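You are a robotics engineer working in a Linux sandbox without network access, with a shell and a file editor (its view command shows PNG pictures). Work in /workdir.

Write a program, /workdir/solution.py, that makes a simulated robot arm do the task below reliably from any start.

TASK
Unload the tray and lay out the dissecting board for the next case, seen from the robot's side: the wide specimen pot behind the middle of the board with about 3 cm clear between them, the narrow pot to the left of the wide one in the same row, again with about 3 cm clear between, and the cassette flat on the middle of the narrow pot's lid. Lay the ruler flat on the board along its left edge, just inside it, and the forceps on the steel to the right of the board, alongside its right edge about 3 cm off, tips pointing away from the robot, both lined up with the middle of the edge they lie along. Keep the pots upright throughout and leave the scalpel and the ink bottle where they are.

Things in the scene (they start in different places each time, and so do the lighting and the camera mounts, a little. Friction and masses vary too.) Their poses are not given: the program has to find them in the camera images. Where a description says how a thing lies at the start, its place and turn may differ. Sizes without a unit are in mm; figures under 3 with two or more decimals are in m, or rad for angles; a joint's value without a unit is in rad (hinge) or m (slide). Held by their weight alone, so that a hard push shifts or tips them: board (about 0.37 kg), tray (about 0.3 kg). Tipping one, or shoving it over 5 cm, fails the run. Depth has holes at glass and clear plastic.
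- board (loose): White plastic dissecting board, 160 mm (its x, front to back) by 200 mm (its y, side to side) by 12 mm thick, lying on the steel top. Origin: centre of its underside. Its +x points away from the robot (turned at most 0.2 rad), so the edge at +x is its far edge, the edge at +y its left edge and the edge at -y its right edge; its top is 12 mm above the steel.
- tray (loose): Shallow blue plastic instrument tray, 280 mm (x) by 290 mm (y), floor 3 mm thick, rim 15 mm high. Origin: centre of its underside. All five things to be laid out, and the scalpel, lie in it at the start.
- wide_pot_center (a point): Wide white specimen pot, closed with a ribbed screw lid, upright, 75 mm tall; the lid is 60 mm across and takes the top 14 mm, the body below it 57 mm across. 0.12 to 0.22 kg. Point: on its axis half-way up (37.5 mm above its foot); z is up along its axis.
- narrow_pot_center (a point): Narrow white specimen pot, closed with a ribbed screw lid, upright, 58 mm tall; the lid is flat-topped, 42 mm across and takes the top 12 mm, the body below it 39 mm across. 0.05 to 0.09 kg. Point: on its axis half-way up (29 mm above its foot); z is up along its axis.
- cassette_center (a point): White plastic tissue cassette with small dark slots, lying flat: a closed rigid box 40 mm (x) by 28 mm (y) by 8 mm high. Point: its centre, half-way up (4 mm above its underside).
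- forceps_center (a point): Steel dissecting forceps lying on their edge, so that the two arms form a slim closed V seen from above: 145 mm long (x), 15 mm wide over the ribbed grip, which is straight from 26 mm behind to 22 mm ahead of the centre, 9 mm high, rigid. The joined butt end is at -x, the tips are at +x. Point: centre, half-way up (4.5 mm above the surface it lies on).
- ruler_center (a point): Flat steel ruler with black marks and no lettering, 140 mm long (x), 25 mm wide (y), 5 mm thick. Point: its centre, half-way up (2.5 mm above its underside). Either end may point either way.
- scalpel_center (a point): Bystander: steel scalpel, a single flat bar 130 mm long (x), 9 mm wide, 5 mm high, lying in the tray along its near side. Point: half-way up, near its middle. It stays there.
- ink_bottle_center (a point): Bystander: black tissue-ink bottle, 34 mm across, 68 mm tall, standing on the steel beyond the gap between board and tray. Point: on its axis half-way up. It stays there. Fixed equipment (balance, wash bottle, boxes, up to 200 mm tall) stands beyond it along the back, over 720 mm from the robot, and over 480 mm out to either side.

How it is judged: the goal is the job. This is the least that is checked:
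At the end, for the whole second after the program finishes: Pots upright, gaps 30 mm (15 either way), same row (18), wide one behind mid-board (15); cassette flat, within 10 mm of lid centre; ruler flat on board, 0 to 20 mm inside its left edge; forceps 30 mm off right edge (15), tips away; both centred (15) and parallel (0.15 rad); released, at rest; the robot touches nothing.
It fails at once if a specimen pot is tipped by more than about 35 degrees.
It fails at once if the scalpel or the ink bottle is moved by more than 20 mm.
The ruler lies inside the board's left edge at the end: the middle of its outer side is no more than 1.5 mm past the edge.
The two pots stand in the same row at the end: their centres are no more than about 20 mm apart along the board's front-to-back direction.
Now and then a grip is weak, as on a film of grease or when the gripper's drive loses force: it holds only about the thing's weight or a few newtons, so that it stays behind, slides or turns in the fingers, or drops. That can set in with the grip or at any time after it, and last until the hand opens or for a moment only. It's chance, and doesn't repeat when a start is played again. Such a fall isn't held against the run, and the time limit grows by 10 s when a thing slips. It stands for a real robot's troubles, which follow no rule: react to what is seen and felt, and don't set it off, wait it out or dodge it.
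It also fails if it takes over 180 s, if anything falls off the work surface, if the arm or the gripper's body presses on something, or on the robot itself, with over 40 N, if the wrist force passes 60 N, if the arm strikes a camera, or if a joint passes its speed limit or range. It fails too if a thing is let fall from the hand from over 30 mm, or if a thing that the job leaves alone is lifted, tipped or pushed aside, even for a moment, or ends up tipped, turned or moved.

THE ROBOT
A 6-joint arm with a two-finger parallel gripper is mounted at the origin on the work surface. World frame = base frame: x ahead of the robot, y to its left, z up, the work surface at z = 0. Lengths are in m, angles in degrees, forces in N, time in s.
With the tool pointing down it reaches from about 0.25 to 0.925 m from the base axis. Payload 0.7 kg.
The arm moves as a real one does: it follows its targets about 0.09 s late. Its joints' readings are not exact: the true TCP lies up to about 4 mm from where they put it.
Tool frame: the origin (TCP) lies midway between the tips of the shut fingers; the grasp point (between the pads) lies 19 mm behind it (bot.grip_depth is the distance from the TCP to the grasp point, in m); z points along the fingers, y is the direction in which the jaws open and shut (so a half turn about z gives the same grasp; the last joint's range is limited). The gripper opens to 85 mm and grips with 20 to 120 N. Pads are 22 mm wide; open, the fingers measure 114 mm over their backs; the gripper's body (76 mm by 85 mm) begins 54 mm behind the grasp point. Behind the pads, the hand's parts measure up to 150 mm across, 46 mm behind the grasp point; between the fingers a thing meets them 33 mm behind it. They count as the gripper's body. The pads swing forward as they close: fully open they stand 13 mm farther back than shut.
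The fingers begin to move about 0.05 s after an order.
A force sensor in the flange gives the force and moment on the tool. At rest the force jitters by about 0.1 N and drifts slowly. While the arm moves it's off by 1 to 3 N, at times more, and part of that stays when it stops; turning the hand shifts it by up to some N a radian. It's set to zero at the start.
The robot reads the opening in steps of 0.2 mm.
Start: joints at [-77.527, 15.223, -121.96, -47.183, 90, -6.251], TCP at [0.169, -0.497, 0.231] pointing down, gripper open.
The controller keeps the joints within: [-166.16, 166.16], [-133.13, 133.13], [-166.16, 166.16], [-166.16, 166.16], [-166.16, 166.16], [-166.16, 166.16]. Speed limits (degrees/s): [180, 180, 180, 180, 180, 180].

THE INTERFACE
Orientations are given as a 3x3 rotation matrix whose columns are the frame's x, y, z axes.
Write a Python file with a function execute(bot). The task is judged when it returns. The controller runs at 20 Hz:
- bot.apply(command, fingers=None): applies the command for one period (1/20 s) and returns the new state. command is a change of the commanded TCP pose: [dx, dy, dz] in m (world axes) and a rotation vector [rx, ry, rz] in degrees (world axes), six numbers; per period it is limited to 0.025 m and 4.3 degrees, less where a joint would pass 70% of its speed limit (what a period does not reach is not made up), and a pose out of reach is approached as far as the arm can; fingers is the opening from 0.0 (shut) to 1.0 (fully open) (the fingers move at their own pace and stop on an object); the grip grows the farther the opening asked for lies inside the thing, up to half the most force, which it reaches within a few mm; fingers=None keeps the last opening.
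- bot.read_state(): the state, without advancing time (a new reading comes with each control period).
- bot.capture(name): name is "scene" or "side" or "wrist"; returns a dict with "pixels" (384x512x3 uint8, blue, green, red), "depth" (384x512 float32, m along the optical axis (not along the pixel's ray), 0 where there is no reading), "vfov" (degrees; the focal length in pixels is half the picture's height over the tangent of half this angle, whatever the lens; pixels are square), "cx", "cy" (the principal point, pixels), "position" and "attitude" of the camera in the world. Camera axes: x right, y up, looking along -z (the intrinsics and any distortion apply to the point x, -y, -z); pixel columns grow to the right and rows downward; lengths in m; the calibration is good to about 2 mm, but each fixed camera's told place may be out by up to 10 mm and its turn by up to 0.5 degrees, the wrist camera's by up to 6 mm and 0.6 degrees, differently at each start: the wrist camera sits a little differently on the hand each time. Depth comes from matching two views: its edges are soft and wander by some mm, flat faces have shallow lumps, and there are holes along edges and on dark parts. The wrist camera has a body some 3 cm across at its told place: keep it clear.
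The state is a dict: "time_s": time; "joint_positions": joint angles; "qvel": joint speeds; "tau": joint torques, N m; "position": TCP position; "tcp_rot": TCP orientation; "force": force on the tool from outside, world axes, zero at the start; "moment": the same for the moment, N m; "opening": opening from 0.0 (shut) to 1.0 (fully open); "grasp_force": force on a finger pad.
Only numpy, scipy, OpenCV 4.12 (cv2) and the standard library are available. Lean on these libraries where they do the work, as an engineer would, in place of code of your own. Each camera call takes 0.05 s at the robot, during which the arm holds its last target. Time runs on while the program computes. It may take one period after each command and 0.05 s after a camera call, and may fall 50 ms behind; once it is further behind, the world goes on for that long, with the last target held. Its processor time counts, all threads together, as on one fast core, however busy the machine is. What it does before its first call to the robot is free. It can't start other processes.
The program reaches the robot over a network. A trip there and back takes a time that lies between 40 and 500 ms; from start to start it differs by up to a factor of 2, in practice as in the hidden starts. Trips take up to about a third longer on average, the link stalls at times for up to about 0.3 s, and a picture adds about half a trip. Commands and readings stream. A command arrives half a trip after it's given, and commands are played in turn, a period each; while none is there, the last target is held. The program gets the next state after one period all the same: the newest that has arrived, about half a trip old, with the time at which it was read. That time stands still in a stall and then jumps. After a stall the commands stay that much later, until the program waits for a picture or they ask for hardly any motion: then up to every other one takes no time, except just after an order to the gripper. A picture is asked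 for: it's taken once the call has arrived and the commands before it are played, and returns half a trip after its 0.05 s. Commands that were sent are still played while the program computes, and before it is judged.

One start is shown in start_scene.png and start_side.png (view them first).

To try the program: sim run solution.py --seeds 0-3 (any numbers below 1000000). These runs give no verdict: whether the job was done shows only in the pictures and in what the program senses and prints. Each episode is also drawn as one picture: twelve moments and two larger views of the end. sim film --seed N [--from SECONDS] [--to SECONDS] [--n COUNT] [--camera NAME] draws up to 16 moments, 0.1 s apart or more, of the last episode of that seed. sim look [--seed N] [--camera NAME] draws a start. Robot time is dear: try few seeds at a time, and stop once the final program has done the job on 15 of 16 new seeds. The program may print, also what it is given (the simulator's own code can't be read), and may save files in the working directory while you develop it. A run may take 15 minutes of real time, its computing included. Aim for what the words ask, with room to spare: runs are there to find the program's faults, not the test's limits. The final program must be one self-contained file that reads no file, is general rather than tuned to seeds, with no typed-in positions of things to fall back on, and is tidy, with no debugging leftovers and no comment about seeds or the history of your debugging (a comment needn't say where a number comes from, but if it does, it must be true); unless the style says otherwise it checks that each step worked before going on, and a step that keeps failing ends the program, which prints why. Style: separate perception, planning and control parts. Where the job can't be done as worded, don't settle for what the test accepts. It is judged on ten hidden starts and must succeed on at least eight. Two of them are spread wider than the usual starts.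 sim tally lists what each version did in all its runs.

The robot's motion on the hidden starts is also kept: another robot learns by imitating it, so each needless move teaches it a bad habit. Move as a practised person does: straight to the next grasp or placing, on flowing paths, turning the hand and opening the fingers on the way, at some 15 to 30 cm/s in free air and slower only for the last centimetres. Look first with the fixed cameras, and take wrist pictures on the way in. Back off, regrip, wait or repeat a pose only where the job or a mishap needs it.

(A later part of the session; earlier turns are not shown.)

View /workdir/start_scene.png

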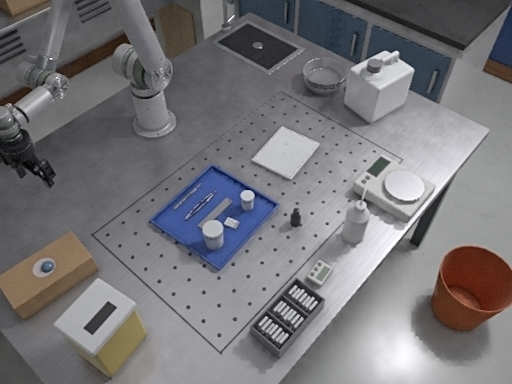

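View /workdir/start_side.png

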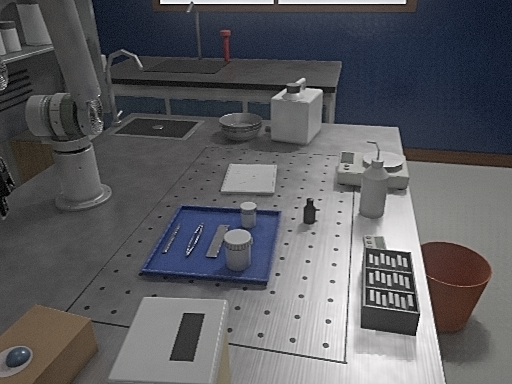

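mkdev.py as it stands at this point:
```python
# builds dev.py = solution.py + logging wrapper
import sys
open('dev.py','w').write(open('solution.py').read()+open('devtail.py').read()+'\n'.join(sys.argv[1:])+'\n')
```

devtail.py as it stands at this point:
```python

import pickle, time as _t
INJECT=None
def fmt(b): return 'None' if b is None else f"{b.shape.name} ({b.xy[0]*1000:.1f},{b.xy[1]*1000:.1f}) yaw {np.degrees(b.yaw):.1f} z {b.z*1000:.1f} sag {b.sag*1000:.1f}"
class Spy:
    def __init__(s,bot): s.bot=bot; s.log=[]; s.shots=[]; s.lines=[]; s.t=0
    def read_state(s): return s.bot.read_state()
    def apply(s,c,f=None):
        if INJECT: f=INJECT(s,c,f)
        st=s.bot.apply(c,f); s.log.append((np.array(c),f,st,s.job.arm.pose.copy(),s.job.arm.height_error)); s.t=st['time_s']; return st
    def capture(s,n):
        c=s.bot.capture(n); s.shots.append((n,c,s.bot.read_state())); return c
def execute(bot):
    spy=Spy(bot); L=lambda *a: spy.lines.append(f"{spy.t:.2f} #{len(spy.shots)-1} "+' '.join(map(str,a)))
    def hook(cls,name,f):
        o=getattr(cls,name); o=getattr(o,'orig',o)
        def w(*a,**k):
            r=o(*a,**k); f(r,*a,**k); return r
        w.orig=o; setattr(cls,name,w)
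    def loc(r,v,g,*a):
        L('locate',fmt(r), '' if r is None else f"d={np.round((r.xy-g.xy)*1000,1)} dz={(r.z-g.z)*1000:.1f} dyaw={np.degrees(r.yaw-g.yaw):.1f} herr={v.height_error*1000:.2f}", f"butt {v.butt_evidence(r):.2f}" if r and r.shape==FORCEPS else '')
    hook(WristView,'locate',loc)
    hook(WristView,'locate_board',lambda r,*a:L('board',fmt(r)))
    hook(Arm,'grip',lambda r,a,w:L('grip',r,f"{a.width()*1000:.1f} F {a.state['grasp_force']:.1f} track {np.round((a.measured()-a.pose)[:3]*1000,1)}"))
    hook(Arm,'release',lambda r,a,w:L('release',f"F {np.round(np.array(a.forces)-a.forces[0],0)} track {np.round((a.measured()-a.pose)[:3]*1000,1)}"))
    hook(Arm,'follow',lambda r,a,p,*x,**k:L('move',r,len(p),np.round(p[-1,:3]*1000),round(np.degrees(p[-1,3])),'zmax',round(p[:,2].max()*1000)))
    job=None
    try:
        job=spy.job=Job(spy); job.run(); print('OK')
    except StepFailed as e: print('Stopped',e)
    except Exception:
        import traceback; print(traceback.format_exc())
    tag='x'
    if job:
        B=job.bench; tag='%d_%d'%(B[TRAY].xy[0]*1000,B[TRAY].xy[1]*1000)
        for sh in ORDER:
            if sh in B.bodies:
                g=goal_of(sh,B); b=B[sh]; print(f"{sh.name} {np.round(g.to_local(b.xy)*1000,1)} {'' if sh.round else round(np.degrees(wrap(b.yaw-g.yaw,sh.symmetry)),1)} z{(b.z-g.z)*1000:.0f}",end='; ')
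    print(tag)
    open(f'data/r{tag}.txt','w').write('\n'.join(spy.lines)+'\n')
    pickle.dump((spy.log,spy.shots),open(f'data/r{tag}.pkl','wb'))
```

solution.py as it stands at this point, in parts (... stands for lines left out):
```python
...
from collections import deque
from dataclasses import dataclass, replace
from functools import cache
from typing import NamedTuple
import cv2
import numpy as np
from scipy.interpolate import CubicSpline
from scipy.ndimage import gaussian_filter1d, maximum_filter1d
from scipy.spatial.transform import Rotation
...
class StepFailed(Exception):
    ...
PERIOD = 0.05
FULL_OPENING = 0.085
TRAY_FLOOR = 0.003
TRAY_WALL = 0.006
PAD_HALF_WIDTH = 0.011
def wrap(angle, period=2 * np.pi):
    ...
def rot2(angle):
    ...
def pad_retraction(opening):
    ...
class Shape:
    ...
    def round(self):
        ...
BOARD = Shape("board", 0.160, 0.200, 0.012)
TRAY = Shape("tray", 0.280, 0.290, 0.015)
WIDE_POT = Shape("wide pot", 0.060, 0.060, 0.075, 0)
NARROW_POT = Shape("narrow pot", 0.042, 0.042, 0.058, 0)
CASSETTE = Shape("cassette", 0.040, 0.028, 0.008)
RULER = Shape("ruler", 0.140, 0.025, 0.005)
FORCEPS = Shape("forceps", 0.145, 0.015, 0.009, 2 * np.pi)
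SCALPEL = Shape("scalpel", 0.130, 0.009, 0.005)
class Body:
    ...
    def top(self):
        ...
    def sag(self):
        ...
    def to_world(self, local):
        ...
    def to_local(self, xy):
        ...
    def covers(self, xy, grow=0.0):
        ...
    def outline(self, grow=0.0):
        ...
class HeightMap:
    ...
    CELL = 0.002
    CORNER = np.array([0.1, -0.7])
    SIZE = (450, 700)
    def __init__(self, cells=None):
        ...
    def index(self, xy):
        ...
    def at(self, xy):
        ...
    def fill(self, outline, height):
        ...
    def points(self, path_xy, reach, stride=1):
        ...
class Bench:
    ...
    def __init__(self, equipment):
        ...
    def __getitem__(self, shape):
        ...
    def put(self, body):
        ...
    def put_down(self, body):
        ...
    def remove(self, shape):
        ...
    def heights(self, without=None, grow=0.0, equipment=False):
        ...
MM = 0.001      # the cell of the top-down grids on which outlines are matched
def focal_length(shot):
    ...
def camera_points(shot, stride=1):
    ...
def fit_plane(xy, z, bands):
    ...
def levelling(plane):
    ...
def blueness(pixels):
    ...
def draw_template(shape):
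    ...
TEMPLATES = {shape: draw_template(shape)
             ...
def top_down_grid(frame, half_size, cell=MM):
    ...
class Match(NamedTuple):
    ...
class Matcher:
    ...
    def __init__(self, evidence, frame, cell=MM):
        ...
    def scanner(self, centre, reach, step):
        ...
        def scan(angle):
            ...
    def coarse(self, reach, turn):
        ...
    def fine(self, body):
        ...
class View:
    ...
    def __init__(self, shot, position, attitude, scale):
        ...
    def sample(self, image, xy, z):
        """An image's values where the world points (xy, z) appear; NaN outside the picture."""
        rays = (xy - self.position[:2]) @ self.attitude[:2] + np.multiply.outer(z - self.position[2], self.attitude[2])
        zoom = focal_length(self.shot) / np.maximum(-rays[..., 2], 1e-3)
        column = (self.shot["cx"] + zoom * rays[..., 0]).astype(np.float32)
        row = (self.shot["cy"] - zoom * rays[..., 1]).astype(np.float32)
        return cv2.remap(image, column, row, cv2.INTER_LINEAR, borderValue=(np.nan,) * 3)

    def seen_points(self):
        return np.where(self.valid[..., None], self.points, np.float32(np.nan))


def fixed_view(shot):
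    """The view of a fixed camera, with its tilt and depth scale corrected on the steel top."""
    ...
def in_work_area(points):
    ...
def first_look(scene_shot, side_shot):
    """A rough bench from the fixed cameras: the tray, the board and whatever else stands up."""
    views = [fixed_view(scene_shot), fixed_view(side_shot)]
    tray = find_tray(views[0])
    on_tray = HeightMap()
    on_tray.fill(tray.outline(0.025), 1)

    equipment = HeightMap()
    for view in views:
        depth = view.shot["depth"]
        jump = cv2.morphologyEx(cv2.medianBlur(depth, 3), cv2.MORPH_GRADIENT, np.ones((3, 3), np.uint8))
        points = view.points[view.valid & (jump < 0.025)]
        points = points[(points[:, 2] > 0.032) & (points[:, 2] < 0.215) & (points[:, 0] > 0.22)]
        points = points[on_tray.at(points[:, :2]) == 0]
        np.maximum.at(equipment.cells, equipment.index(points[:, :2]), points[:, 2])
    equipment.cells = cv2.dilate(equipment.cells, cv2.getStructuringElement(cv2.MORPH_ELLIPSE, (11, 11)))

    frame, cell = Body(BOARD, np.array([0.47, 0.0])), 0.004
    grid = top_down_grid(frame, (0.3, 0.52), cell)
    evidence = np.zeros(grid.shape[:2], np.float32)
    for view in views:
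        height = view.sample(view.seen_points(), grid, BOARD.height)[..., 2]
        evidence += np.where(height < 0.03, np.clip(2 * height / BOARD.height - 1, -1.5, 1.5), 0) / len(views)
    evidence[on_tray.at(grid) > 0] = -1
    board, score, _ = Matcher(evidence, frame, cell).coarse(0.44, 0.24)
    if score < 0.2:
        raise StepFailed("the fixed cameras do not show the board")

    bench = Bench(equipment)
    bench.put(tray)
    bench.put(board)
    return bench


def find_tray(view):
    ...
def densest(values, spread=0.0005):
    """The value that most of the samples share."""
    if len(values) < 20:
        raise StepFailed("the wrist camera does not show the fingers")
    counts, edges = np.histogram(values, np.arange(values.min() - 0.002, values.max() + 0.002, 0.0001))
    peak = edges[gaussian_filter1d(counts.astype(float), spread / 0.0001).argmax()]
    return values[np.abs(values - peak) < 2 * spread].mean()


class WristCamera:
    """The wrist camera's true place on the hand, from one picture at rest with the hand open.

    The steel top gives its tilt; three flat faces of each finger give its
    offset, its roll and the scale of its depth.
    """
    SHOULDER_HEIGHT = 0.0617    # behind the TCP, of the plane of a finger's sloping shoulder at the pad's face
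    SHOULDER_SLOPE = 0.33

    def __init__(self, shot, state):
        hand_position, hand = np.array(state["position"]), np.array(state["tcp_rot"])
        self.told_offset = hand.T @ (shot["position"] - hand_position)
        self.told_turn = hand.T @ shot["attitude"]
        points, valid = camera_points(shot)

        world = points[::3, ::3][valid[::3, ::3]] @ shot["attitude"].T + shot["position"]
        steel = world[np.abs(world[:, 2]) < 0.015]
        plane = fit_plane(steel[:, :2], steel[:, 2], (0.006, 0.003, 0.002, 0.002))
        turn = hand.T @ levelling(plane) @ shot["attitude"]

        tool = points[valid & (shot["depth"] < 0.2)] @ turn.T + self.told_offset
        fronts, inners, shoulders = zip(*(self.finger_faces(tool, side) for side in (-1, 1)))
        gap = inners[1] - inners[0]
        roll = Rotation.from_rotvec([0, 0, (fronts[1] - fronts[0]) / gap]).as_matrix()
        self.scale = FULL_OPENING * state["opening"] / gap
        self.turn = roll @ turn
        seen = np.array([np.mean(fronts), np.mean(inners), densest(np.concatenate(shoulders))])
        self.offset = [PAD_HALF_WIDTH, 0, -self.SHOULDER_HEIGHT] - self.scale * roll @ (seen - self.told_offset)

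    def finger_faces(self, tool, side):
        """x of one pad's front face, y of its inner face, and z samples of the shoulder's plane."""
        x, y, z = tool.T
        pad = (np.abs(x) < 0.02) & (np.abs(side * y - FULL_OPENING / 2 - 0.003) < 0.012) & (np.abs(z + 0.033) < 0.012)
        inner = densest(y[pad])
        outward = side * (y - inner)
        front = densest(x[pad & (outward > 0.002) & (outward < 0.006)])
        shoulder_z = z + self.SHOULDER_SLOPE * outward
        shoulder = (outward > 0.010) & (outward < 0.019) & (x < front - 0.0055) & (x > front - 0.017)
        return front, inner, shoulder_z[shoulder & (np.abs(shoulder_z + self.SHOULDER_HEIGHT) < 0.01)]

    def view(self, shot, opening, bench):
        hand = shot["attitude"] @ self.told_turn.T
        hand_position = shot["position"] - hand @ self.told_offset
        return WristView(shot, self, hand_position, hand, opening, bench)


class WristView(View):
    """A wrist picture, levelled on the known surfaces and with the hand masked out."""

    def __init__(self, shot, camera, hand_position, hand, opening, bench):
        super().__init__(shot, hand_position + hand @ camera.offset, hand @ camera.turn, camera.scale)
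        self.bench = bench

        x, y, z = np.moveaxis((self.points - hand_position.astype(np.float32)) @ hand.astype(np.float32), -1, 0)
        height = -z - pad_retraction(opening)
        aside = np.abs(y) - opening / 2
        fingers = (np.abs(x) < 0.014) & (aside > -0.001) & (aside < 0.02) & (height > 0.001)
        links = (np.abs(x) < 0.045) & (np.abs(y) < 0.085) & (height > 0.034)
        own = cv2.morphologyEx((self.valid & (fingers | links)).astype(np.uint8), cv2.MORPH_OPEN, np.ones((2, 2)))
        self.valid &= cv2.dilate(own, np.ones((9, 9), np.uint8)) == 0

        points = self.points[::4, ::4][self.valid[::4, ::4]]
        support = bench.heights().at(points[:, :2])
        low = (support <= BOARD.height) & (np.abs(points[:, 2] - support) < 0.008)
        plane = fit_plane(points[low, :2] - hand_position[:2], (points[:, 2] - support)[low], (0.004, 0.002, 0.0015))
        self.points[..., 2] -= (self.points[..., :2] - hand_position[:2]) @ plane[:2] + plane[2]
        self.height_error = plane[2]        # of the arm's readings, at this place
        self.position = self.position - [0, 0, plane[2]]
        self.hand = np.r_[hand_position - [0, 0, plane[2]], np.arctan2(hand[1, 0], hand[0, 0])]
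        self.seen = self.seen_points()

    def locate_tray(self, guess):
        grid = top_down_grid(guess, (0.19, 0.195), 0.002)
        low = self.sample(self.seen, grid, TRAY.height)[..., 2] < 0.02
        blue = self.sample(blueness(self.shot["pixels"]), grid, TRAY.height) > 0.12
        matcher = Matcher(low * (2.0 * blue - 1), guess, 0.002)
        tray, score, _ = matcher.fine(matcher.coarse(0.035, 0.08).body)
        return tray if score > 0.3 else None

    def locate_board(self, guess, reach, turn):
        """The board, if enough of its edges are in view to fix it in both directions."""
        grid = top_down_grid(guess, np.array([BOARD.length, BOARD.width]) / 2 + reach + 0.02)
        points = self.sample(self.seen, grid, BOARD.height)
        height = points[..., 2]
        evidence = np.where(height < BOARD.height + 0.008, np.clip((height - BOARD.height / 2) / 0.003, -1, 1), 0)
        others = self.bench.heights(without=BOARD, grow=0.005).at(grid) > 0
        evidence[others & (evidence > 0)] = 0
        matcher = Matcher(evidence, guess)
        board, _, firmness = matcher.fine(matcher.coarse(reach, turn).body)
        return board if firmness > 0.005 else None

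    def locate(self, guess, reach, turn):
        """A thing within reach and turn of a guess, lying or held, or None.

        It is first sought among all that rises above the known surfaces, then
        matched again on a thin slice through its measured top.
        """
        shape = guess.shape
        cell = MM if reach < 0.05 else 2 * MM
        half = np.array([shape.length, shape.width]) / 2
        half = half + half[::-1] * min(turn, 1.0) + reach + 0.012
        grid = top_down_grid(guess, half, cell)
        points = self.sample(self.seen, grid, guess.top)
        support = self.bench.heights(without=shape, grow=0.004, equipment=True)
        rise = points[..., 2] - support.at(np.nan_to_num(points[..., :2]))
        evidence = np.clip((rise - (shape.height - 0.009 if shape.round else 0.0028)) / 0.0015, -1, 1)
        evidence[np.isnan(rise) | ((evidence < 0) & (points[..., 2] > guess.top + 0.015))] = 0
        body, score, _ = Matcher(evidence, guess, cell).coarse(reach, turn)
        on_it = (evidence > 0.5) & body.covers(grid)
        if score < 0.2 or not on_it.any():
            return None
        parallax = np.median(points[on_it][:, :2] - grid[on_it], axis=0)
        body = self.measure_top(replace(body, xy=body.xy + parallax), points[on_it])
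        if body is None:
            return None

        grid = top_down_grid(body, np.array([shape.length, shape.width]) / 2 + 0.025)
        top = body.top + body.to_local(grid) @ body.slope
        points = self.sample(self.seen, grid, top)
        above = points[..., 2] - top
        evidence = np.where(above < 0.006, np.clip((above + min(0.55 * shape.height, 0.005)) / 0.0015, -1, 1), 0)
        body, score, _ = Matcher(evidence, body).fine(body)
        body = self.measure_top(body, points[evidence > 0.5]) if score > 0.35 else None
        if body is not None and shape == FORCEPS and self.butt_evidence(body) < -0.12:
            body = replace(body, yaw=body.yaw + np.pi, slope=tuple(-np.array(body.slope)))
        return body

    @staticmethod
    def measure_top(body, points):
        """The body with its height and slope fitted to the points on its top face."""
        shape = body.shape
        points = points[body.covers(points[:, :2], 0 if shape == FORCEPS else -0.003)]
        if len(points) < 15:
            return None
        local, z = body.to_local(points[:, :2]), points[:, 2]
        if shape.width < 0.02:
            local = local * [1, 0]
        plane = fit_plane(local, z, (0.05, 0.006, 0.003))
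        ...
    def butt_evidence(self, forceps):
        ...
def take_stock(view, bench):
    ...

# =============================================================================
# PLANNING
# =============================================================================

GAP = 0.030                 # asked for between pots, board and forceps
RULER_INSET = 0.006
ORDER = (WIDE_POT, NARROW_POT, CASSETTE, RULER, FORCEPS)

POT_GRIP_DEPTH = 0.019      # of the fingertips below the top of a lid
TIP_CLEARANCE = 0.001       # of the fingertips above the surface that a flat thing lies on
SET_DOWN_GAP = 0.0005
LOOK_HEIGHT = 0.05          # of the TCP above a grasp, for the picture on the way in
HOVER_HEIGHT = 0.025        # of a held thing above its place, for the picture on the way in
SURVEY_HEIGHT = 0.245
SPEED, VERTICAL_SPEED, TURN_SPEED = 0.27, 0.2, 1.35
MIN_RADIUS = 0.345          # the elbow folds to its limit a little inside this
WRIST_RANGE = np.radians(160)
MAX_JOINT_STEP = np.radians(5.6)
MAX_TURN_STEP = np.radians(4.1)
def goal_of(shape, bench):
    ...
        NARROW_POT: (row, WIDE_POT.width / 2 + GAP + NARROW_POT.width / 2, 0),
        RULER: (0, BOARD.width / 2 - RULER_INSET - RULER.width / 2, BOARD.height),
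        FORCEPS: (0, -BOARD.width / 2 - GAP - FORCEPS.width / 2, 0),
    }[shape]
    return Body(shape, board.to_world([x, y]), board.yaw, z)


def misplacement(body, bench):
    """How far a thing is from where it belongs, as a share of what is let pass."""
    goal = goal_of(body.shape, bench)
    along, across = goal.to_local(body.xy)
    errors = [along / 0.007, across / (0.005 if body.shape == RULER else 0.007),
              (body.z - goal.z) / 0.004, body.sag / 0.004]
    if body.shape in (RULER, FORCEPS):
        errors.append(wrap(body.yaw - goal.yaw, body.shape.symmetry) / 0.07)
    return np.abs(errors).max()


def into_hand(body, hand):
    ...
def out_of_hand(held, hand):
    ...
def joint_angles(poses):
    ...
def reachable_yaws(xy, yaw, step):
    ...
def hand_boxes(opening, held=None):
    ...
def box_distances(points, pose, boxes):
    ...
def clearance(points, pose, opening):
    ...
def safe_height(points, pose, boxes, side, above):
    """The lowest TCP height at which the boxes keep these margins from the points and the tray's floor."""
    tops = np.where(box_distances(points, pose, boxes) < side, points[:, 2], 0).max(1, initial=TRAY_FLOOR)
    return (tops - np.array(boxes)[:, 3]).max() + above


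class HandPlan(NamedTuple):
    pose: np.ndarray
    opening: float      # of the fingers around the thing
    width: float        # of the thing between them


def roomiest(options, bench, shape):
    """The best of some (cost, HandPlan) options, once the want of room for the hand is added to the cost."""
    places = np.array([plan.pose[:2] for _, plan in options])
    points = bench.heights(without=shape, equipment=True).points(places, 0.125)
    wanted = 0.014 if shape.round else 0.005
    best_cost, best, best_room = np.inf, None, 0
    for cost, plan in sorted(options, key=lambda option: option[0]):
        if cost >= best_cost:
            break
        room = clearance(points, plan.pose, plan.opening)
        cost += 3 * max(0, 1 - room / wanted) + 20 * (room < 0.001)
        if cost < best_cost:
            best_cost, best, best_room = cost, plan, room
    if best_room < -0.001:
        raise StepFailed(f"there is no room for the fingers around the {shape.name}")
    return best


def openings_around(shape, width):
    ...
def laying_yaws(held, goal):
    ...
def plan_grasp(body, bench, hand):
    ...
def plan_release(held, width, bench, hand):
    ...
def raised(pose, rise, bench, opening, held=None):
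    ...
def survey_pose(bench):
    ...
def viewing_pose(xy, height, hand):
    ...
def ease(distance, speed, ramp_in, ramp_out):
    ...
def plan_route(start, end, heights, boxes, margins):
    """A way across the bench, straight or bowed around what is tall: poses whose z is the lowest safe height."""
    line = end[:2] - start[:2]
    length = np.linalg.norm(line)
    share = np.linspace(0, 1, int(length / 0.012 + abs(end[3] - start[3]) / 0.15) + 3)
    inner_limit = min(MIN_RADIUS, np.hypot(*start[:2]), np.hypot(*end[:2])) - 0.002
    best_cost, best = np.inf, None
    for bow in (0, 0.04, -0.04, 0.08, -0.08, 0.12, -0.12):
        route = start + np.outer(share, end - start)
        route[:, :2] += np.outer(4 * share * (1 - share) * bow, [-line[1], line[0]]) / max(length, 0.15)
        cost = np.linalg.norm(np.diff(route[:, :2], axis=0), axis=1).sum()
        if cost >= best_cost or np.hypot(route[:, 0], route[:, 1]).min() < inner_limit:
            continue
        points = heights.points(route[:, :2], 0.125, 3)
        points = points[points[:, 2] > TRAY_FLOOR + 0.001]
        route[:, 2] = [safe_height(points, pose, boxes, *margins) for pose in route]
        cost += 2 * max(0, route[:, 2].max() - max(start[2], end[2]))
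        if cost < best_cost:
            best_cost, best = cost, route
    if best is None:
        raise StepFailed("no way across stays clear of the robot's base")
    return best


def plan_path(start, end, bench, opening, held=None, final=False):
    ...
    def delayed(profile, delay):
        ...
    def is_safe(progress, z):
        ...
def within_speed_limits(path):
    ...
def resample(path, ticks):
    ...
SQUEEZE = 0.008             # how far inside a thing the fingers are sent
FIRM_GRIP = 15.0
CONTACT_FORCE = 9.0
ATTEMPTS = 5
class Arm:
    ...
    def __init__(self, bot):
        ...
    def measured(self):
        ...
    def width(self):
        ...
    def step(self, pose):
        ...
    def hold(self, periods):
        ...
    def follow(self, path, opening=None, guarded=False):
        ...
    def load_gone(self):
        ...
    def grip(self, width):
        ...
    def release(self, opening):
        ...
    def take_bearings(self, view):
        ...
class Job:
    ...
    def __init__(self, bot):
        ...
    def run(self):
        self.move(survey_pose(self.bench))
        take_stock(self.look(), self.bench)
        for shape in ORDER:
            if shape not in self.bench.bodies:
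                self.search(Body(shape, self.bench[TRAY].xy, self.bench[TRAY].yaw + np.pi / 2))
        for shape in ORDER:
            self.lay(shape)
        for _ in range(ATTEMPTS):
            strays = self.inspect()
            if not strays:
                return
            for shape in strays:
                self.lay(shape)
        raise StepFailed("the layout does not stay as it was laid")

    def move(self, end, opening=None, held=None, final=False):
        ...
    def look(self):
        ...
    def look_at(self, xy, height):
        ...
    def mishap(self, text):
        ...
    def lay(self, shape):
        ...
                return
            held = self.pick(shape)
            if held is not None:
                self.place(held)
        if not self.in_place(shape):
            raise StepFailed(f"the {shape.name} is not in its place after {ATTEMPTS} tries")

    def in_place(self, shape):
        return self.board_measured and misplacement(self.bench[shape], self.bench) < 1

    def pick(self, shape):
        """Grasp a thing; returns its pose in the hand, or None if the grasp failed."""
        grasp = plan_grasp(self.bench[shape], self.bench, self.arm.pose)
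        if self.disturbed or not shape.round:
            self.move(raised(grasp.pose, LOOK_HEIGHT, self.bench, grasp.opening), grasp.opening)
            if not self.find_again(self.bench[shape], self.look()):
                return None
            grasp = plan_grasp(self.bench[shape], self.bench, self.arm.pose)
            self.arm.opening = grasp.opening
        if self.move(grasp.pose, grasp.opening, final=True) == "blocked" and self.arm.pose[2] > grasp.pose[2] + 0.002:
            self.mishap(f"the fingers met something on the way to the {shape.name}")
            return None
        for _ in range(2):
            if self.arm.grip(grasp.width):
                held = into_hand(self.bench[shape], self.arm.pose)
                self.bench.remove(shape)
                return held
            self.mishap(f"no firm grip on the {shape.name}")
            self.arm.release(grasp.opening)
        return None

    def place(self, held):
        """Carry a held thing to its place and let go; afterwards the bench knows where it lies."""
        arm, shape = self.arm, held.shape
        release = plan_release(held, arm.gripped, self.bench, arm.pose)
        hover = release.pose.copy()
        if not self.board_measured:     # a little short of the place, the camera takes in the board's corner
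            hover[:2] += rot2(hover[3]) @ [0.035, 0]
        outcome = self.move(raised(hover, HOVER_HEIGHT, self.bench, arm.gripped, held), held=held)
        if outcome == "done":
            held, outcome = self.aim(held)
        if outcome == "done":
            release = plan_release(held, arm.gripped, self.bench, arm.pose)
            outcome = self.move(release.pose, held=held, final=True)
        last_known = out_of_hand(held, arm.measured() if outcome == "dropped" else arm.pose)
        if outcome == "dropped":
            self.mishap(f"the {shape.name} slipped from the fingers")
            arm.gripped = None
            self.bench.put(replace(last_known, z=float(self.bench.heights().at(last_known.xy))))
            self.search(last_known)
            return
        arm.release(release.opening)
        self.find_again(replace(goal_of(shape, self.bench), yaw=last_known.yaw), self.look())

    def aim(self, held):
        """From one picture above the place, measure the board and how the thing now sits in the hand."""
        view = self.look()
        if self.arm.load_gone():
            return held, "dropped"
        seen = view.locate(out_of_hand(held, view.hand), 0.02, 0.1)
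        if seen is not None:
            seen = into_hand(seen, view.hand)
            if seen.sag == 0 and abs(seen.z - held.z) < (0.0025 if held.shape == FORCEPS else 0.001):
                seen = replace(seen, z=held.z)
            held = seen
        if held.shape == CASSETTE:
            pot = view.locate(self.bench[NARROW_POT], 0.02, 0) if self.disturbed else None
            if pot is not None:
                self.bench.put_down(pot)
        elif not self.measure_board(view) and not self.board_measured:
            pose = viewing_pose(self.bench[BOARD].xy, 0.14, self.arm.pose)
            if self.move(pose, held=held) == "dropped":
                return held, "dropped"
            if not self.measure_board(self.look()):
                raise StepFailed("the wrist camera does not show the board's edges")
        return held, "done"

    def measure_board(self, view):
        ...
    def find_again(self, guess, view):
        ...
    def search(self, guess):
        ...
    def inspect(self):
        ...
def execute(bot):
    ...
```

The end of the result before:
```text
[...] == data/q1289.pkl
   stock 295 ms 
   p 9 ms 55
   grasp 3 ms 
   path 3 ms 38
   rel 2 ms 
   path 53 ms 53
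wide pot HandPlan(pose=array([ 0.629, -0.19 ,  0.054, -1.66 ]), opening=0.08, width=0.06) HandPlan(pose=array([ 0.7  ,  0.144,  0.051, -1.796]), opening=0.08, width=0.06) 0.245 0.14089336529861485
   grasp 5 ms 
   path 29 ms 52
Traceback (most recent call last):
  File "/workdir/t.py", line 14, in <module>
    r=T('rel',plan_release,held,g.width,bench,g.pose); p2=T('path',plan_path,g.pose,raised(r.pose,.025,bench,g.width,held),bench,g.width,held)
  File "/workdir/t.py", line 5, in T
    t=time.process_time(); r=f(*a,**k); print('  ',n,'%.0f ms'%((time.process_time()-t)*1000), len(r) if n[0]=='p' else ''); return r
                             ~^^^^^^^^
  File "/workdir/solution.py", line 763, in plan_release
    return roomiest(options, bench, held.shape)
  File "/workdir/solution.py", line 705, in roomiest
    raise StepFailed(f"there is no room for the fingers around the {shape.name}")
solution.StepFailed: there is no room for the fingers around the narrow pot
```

```bash
cd /workdir; python3 - <<'E'
s=open('solution.py').read()
def rep(a,b):
    global s
    assert s.count(a)==1,(s.count(a),a); s=s.replace(a,b)
rep('''        depth = view.shot["depth"]
        jump = cv2.morphologyEx(cv2.medianBlur(depth, 3), cv2.MORPH_GRADIENT, np.ones((3, 3), np.uint8))
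        points = view.points[view.valid & (jump < 0.025)]
''','''        points = view.solid_points(0.025)
''')
rep('''    def seen_points(self):''','''    def solid_points(self, max_jump):
        """The points seen, without those that float along the edges where the depth jumps."""
        jump = cv2.morphologyEx(cv2.medianBlur(self.shot["depth"], 3), cv2.MORPH_GRADIENT, np.ones((3, 3), np.uint8))
        return self.points[self.valid & (jump < max_jump)]

    def seen_points(self):''')
rep('''    def locate(self, guess, reach, turn):''','''    def refine_equipment(self, held):
        """Sharpen the fixed cameras' map of the equipment wherever this view sees it or the steel beside it."""
        equipment = self.bench.equipment
        fringe = HeightMap(cv2.dilate(equipment.cells, np.ones((15, 15), np.uint8)))
        points = self.solid_points(0.006)[::2]
        points = points[fringe.at(points[:, :2]) > 0]
        points = points[(self.bench.heights(grow=0.012).at(points[:, :2]) == 0) & ~held.covers(points[:, :2], 0.012)]
        equipment.cells[equipment.index(points[points[:, 2] < 0.004, :2])] = 0
        points = points[points[:, 2] > 0.01]
        np.maximum.at(equipment.cells, equipment.index(points[:, :2]), points[:, 2])

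    def locate(self, guess, reach, turn):''')
rep('''    width: float        # of the thing between them
''','''    width: float        # of the thing between them
    room: float = 0.0   # between the hand and whatever else is there
''')
rep("best_cost, best, best_room = np.inf, None, 0","best_cost, best = np.inf, None")
rep("best_cost, best, best_room = cost, plan, room","best_cost, best = cost, plan._replace(room=room)")
rep('''    if best_room < -0.001:
        raise StepFailed(f"there is no room for the fingers around the {shape.name}")
''','')
rep('''        if self.move(grasp.pose, grasp.opening, final=True) ==''','''        self.check_room(grasp, shape)
        if self.move(grasp.pose, grasp.opening, final=True) ==''')
rep('''            outcome = self.move(release.pose, held=held, final=True)''','''            self.check_room(release, shape)
            outcome = self.move(release.pose, held=held, final=True)''')
rep('''    def in_place(self, shape):''','''    @staticmethod
    def check_room(plan, shape):
        if plan.room < -0.002:
            raise StepFailed(f"there is no room for the fingers around the {shape.name}")

    def in_place(self, shape):''')
rep('''        if not self.board_measured:     # a little short of the place, the camera takes in the board's corner
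            hover[:2] += rot2(hover[3]) @ [0.035, 0]
''','''        if not self.board_measured:     # from here, on the way, the camera takes in a corner of the board
            hover[:2] = goal_of(WIDE_POT, self.bench).xy + rot2(hover[3]) @ [0.035, 0]
''')
rep('''            held = seen
''','''            held = seen
        if held.shape.round:
            view.refine_equipment(out_of_hand(held, view.hand))
''')
rep('''ORDER = (WIDE_POT, NARROW_POT, CASSETTE, RULER, FORCEPS)
''','')
rep('''def misplacement(body, bench):''','''def order_of_work(bench):
    """Pots first, as they stand in the hand's way, and of them the one that goes farther from the tray."""
    tray_on_left = bench[TRAY].xy[1] > bench[BOARD].xy[1]
    pots = (WIDE_POT, NARROW_POT) if tray_on_left else (NARROW_POT, WIDE_POT)
    return (*pots, CASSETTE, RULER, FORCEPS)


def misplacement(body, bench):''')
s=s.replace("for shape in ORDER:","for shape in order:")
rep('''        take_stock(self.look(), self.bench)
''','''        take_stock(self.look(), self.bench)
        order = order_of_work(self.bench)
''')
rep("(0, 0.04, -0.04, 0.08, -0.08, 0.12, -0.12)","(0, 0.03, -0.03, 0.06, -0.06, 0.1, -0.1)")
rep("cost += 2 * max(0, route","cost += 1.5 * max(0, route")
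open('solution.py','w').write(s)
E
sed -i 's/for sh in ORDER/for sh in order_of_work(B)/' devtail.py; python3 mkdev.py; sim run dev.py --seeds 0; cat data/r*.txt
```

```text
seed 0: ran (44.44 s, 0.29 s of it while the program computed)
  peaks (forces smoothed over 0.04 s; joint_speed as a share of its limit): {'wrist_N': 11.24, 'joint_speed': 0.55}
  printed:
    OK
    narrow pot [ 2.  -0.7]  z0; wide pot [1.  0.4]  z0; cassette [-0.5  0.5] -90.0 z-0; ruler [ 0.4 -1.4] 0.0 z0; forceps [-1.3 -1.9] 0.0 z0; 433_-277
seed 0 drawn, picture: /workdir/pics/film_5_0.png
1 run
2.53 #2 move done 41 [ 487. -280.  245.] -86 zmax 245
2.53 #3 locate wide pot (475.9,-182.6) yaw 94.7 z 2.4 sag 0.0 d=[42.3 95.2] dz=-0.6 dyaw=0.0 herr=0.56 
2.53 #3 locate narrow pot (499.7,-349.1) yaw 94.7 z 2.7 sag 0.0 d=[ 66.1 -71.3] dz=-0.3 dyaw=0.0 herr=0.56 
2.53 #3 locate ruler (370.2,-277.0) yaw 97.2 z 3.0 sag 0.0 d=[-63.5   0.8] dz=-0.0 dyaw=2.5 herr=0.56 
2.53 #3 locate cassette (504.1,-260.0) yaw 74.7 z 2.9 sag 0.0 d=[70.5 17.8] dz=-0.1 dyaw=-20.1 herr=0.56 
2.53 #3 locate scalpel (317.6,-285.5) yaw 92.1 z 2.6 sag 0.0 d=[-6.5  1.4] dz=-0.4 dyaw=-2.6 herr=0.56 
2.53 #3 locate forceps (425.2,-275.3) yaw 96.3 z 0.6 sag 0.0 d=[-8.4  2.5] dz=-2.4 dyaw=1.6 herr=0.56 butt 0.52
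4.74 #3 move done 39 [ 500. -349.   40.] -86 zmax 244
5.14 #3 grip True 39.7 F 60.0 track [ 0.6 -0.8  1.2]
7.54 #3 move done 49 [573.  55.  63.] -103 zmax 77
7.54 #4 locate narrow pot (573.9,52.2) yaw 78.3 z 27.6 sag 0.0 d=[-0.4 -1.1] dz=-2.1 dyaw=0.0 herr=0.23 
7.54 #4 board board (438.3,127.7) yaw -10.0 z 0.0 sag 0.0
9.38 #4 move done 33 [591. 184.  40.] -100 zmax 67
9.58 #4 release F [ 0.  0. -1.  0. -1. -1. -1. -1. -1.  0.] track [ 0.2 -0.1  0.6]
9.58 #5 locate narrow pot (591.3,183.2) yaw 81.2 z -0.3 sag 0.0 d=[1.  0.1] dz=-0.3 dyaw=0.0 herr=0.04 
12.62 #5 move done 58 [ 476. -183.   54.] -100 zmax 92
13.03 #5 grip True 57.8 F 63.6 track [ 0.7 -0.6  1.1]
15.07 #5 move done 42 [576. 103.  76.] -100 zmax 91
15.07 #6 locate wide pot (574.8,102.7) yaw 94.7 z 24.9 sag 0.0 d=[0.  0.9] dz=-1.4 dyaw=0.0 herr=0.21 
15.07 #6 board board (438.5,128.7) yaw -10.0 z 0.0 sag 0.0
16.12 #6 move done 18 [576. 103.  53.] -100 zmax 76
16.32 #6 release F [ 0. -1. -0.  0.  0.  0.  0.  0.  1.  2.] track [ 0.7 -0.2  0.8]
16.32 #7 locate wide pot (577.4,104.7) yaw 94.7 z -0.5 sag 0.0 d=[1.  0.4] dz=-0.5 dyaw=0.0 herr=0.16 
18.81 #7 move done 47 [ 504. -260.   54.] -105 zmax 90
18.81 #8 locate cassette (504.1,-260.0) yaw 74.7 z 3.0 sag 0.0 d=[0. 0.] dz=0.0 dyaw=0.0 herr=0.16 
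20.10 #8 move done 23 [ 504. -260.    4.] -105 zmax 54
20.45 #8 grip True 25.6 F 59.4 track [ 0.5 -0.8  1. ]
22.95 #8 move done 51 [591. 183.  84.] -100 zmax 101
22.95 #9 locate cassette (590.2,180.5) yaw 79.9 z 82.8 sag 0.0 d=[-0.3 -0.9] dz=-1.0 dyaw=0.0 herr=0.12 
23.99 #9 move done 18 [592. 184.  60.] -100 zmax 84
24.19 #9 release F [ 0.  1.  1. -0.  0. -0. -0. -0.  0.  0.] track [ 0.5 -0.2  0.7]
24.19 #10 locate cassette (591.8,183.3) yaw 80.0 z 57.7 sag 0.0 d=[0.5 0.1] dz=-0.3 dyaw=0.0 herr=0.09 
27.13 #10 move done 56 [ 370. -277.   54.] -83 zmax 98
27.13 #11 locate ruler (370.0,-275.5) yaw 97.2 z 3.1 sag 0.0 d=[-0.2  1.5] dz=0.1 dyaw=0.0 herr=0.56 
28.64 #11 move done 23 [ 370. -276.    4.] -83 zmax 53
28.99 #11 grip True 21.8 F 58.6 track [-0.6 -0.5  0.8]
31.59 #11 move done 53 [453. 209.  38.] -10 zmax 41
31.59 #12 locate ruler (451.9,207.9) yaw 169.8 z 39.7 sag 0.0 d=[-0.7  0.1] dz=-0.5 dyaw=0.0 herr=0.46 
31.59 #12 board board (437.5,128.9) yaw -10.0 z 0.0 sag 0.0
32.79 #12 move done 18 [452. 209.  13.] -10 zmax 38
32.99 #12 release F [ 0. -0.  0.  0. -0.  0. -0. -0. -0.  1.] track [ 0.1 -0.3  0.5]
32.99 #13 locate ruler (452.2,209.1) yaw 170.0 z 11.9 sag 0.0 d=[ 0.5 -0.1] dz=-0.1 dyaw=0.0 herr=0.44 
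35.84 #13 move done 54 [ 425. -275.   54.] 96 zmax 54
35.84 #14 locate forceps (426.0,-272.5) yaw 96.3 z 2.1 sag 0.0 d=[0.8 2.8] dz=-0.9 dyaw=0.0 herr=0.36 butt 0.82
37.14 #14 move done 23 [ 426. -273.    4.] 96 zmax 54
37.48 #14 grip True 12.7 F 61.0 track [-0.4  0.1  0.6]
39.64 #14 move done 44 [414.  -7.  27.] -10 zmax 41
39.64 #15 locate None  
39.64 #15 board board (435.4,128.2) yaw -10.0 z 0.0 sag 0.0
40.68 #15 move done 18 [411.  -7.   2.] -10 zmax 26
40.88 #15 release F [ 0.  0.  0. -1.  1.  0.  0. -1. -0.  1.] track [-0.4 -0.1  0.4]
40.88 #16 locate forceps (410.7,-7.2) yaw -10.0 z -0.5 sag 0.0 d=[-0.7  0. ] dz=-0.5 dyaw=0.0 herr=0.92 butt 0.00
42.77 #16 move done 35 [484.  59. 245.] -10 zmax 245
42.77 #17 board board (437.5,128.9) yaw -10.0 z 0.0 sag 0.0
42.77 #17 locate wide pot (576.4,104.8) yaw 94.7 z -0.5 sag 0.0 d=[-1.  0.] dz=-0.5 dyaw=0.0 herr=0.54 
42.77 #17 locate cassette (590.8,183.8) yaw 80.0 z 57.7 sag 0.0 d=[-0.9  0.4] dz=-0.3 dyaw=0.0 herr=0.54 
42.77 #17 locate ruler (451.8,207.7) yaw 170.0 z 12.0 sag 0.0 d=[-0.3 -1.3] dz=0.0 dyaw=0.0 herr=0.54 
42.77 #17 locate forceps (411.9,-8.2) yaw -10.0 z -2.2 sag 0.0 d=[ 1.2 -1. ] dz=-2.2 dyaw=0.0 herr=0.54 butt 0.18
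```

View /workdir/pics/film_5_0.png

```bash
cd /workdir; cat > shots.py <<'E'
import pickle,sys,cv2,numpy as np
log,shots=pickle.load(open(f'data/r{sys.argv[1]}.pkl','rb'))
ims=[]
for k in map(int,sys.argv[2:]):
    c=shots[k][1]; d=c['depth']; v,u=np.indices(d.shape); f=192/np.tan(np.radians(c['vfov']/2))
    Z=(np.stack([(u-c['cx'])/f*d,-(v-c['cy'])/f*d,-d],-1)@c['attitude'].T+c['position'])[...,2]
    z=cv2.applyColorMap(np.clip(np.sqrt(np.clip(Z+.005,0,1)/.12)*255,0,255).astype('u1'),cv2.COLORMAP_TURBO); z[d==0]=0
    p=c['pixels'].copy(); cv2.putText(p,str(k),(5,20),0,.7,(0,255,255),2); ims.append(np.hstack([p,z]))
if len(ims)%2: ims.append(ims[0]*0)
cv2.imwrite('a.png',np.vstack([np.hstack(ims[i:i+2]) for i in range(0,len(ims),2)]))
E
python3 shots.py 433_-277 3 4 5 6 9 12 15 16
```

View /workdir/a.png

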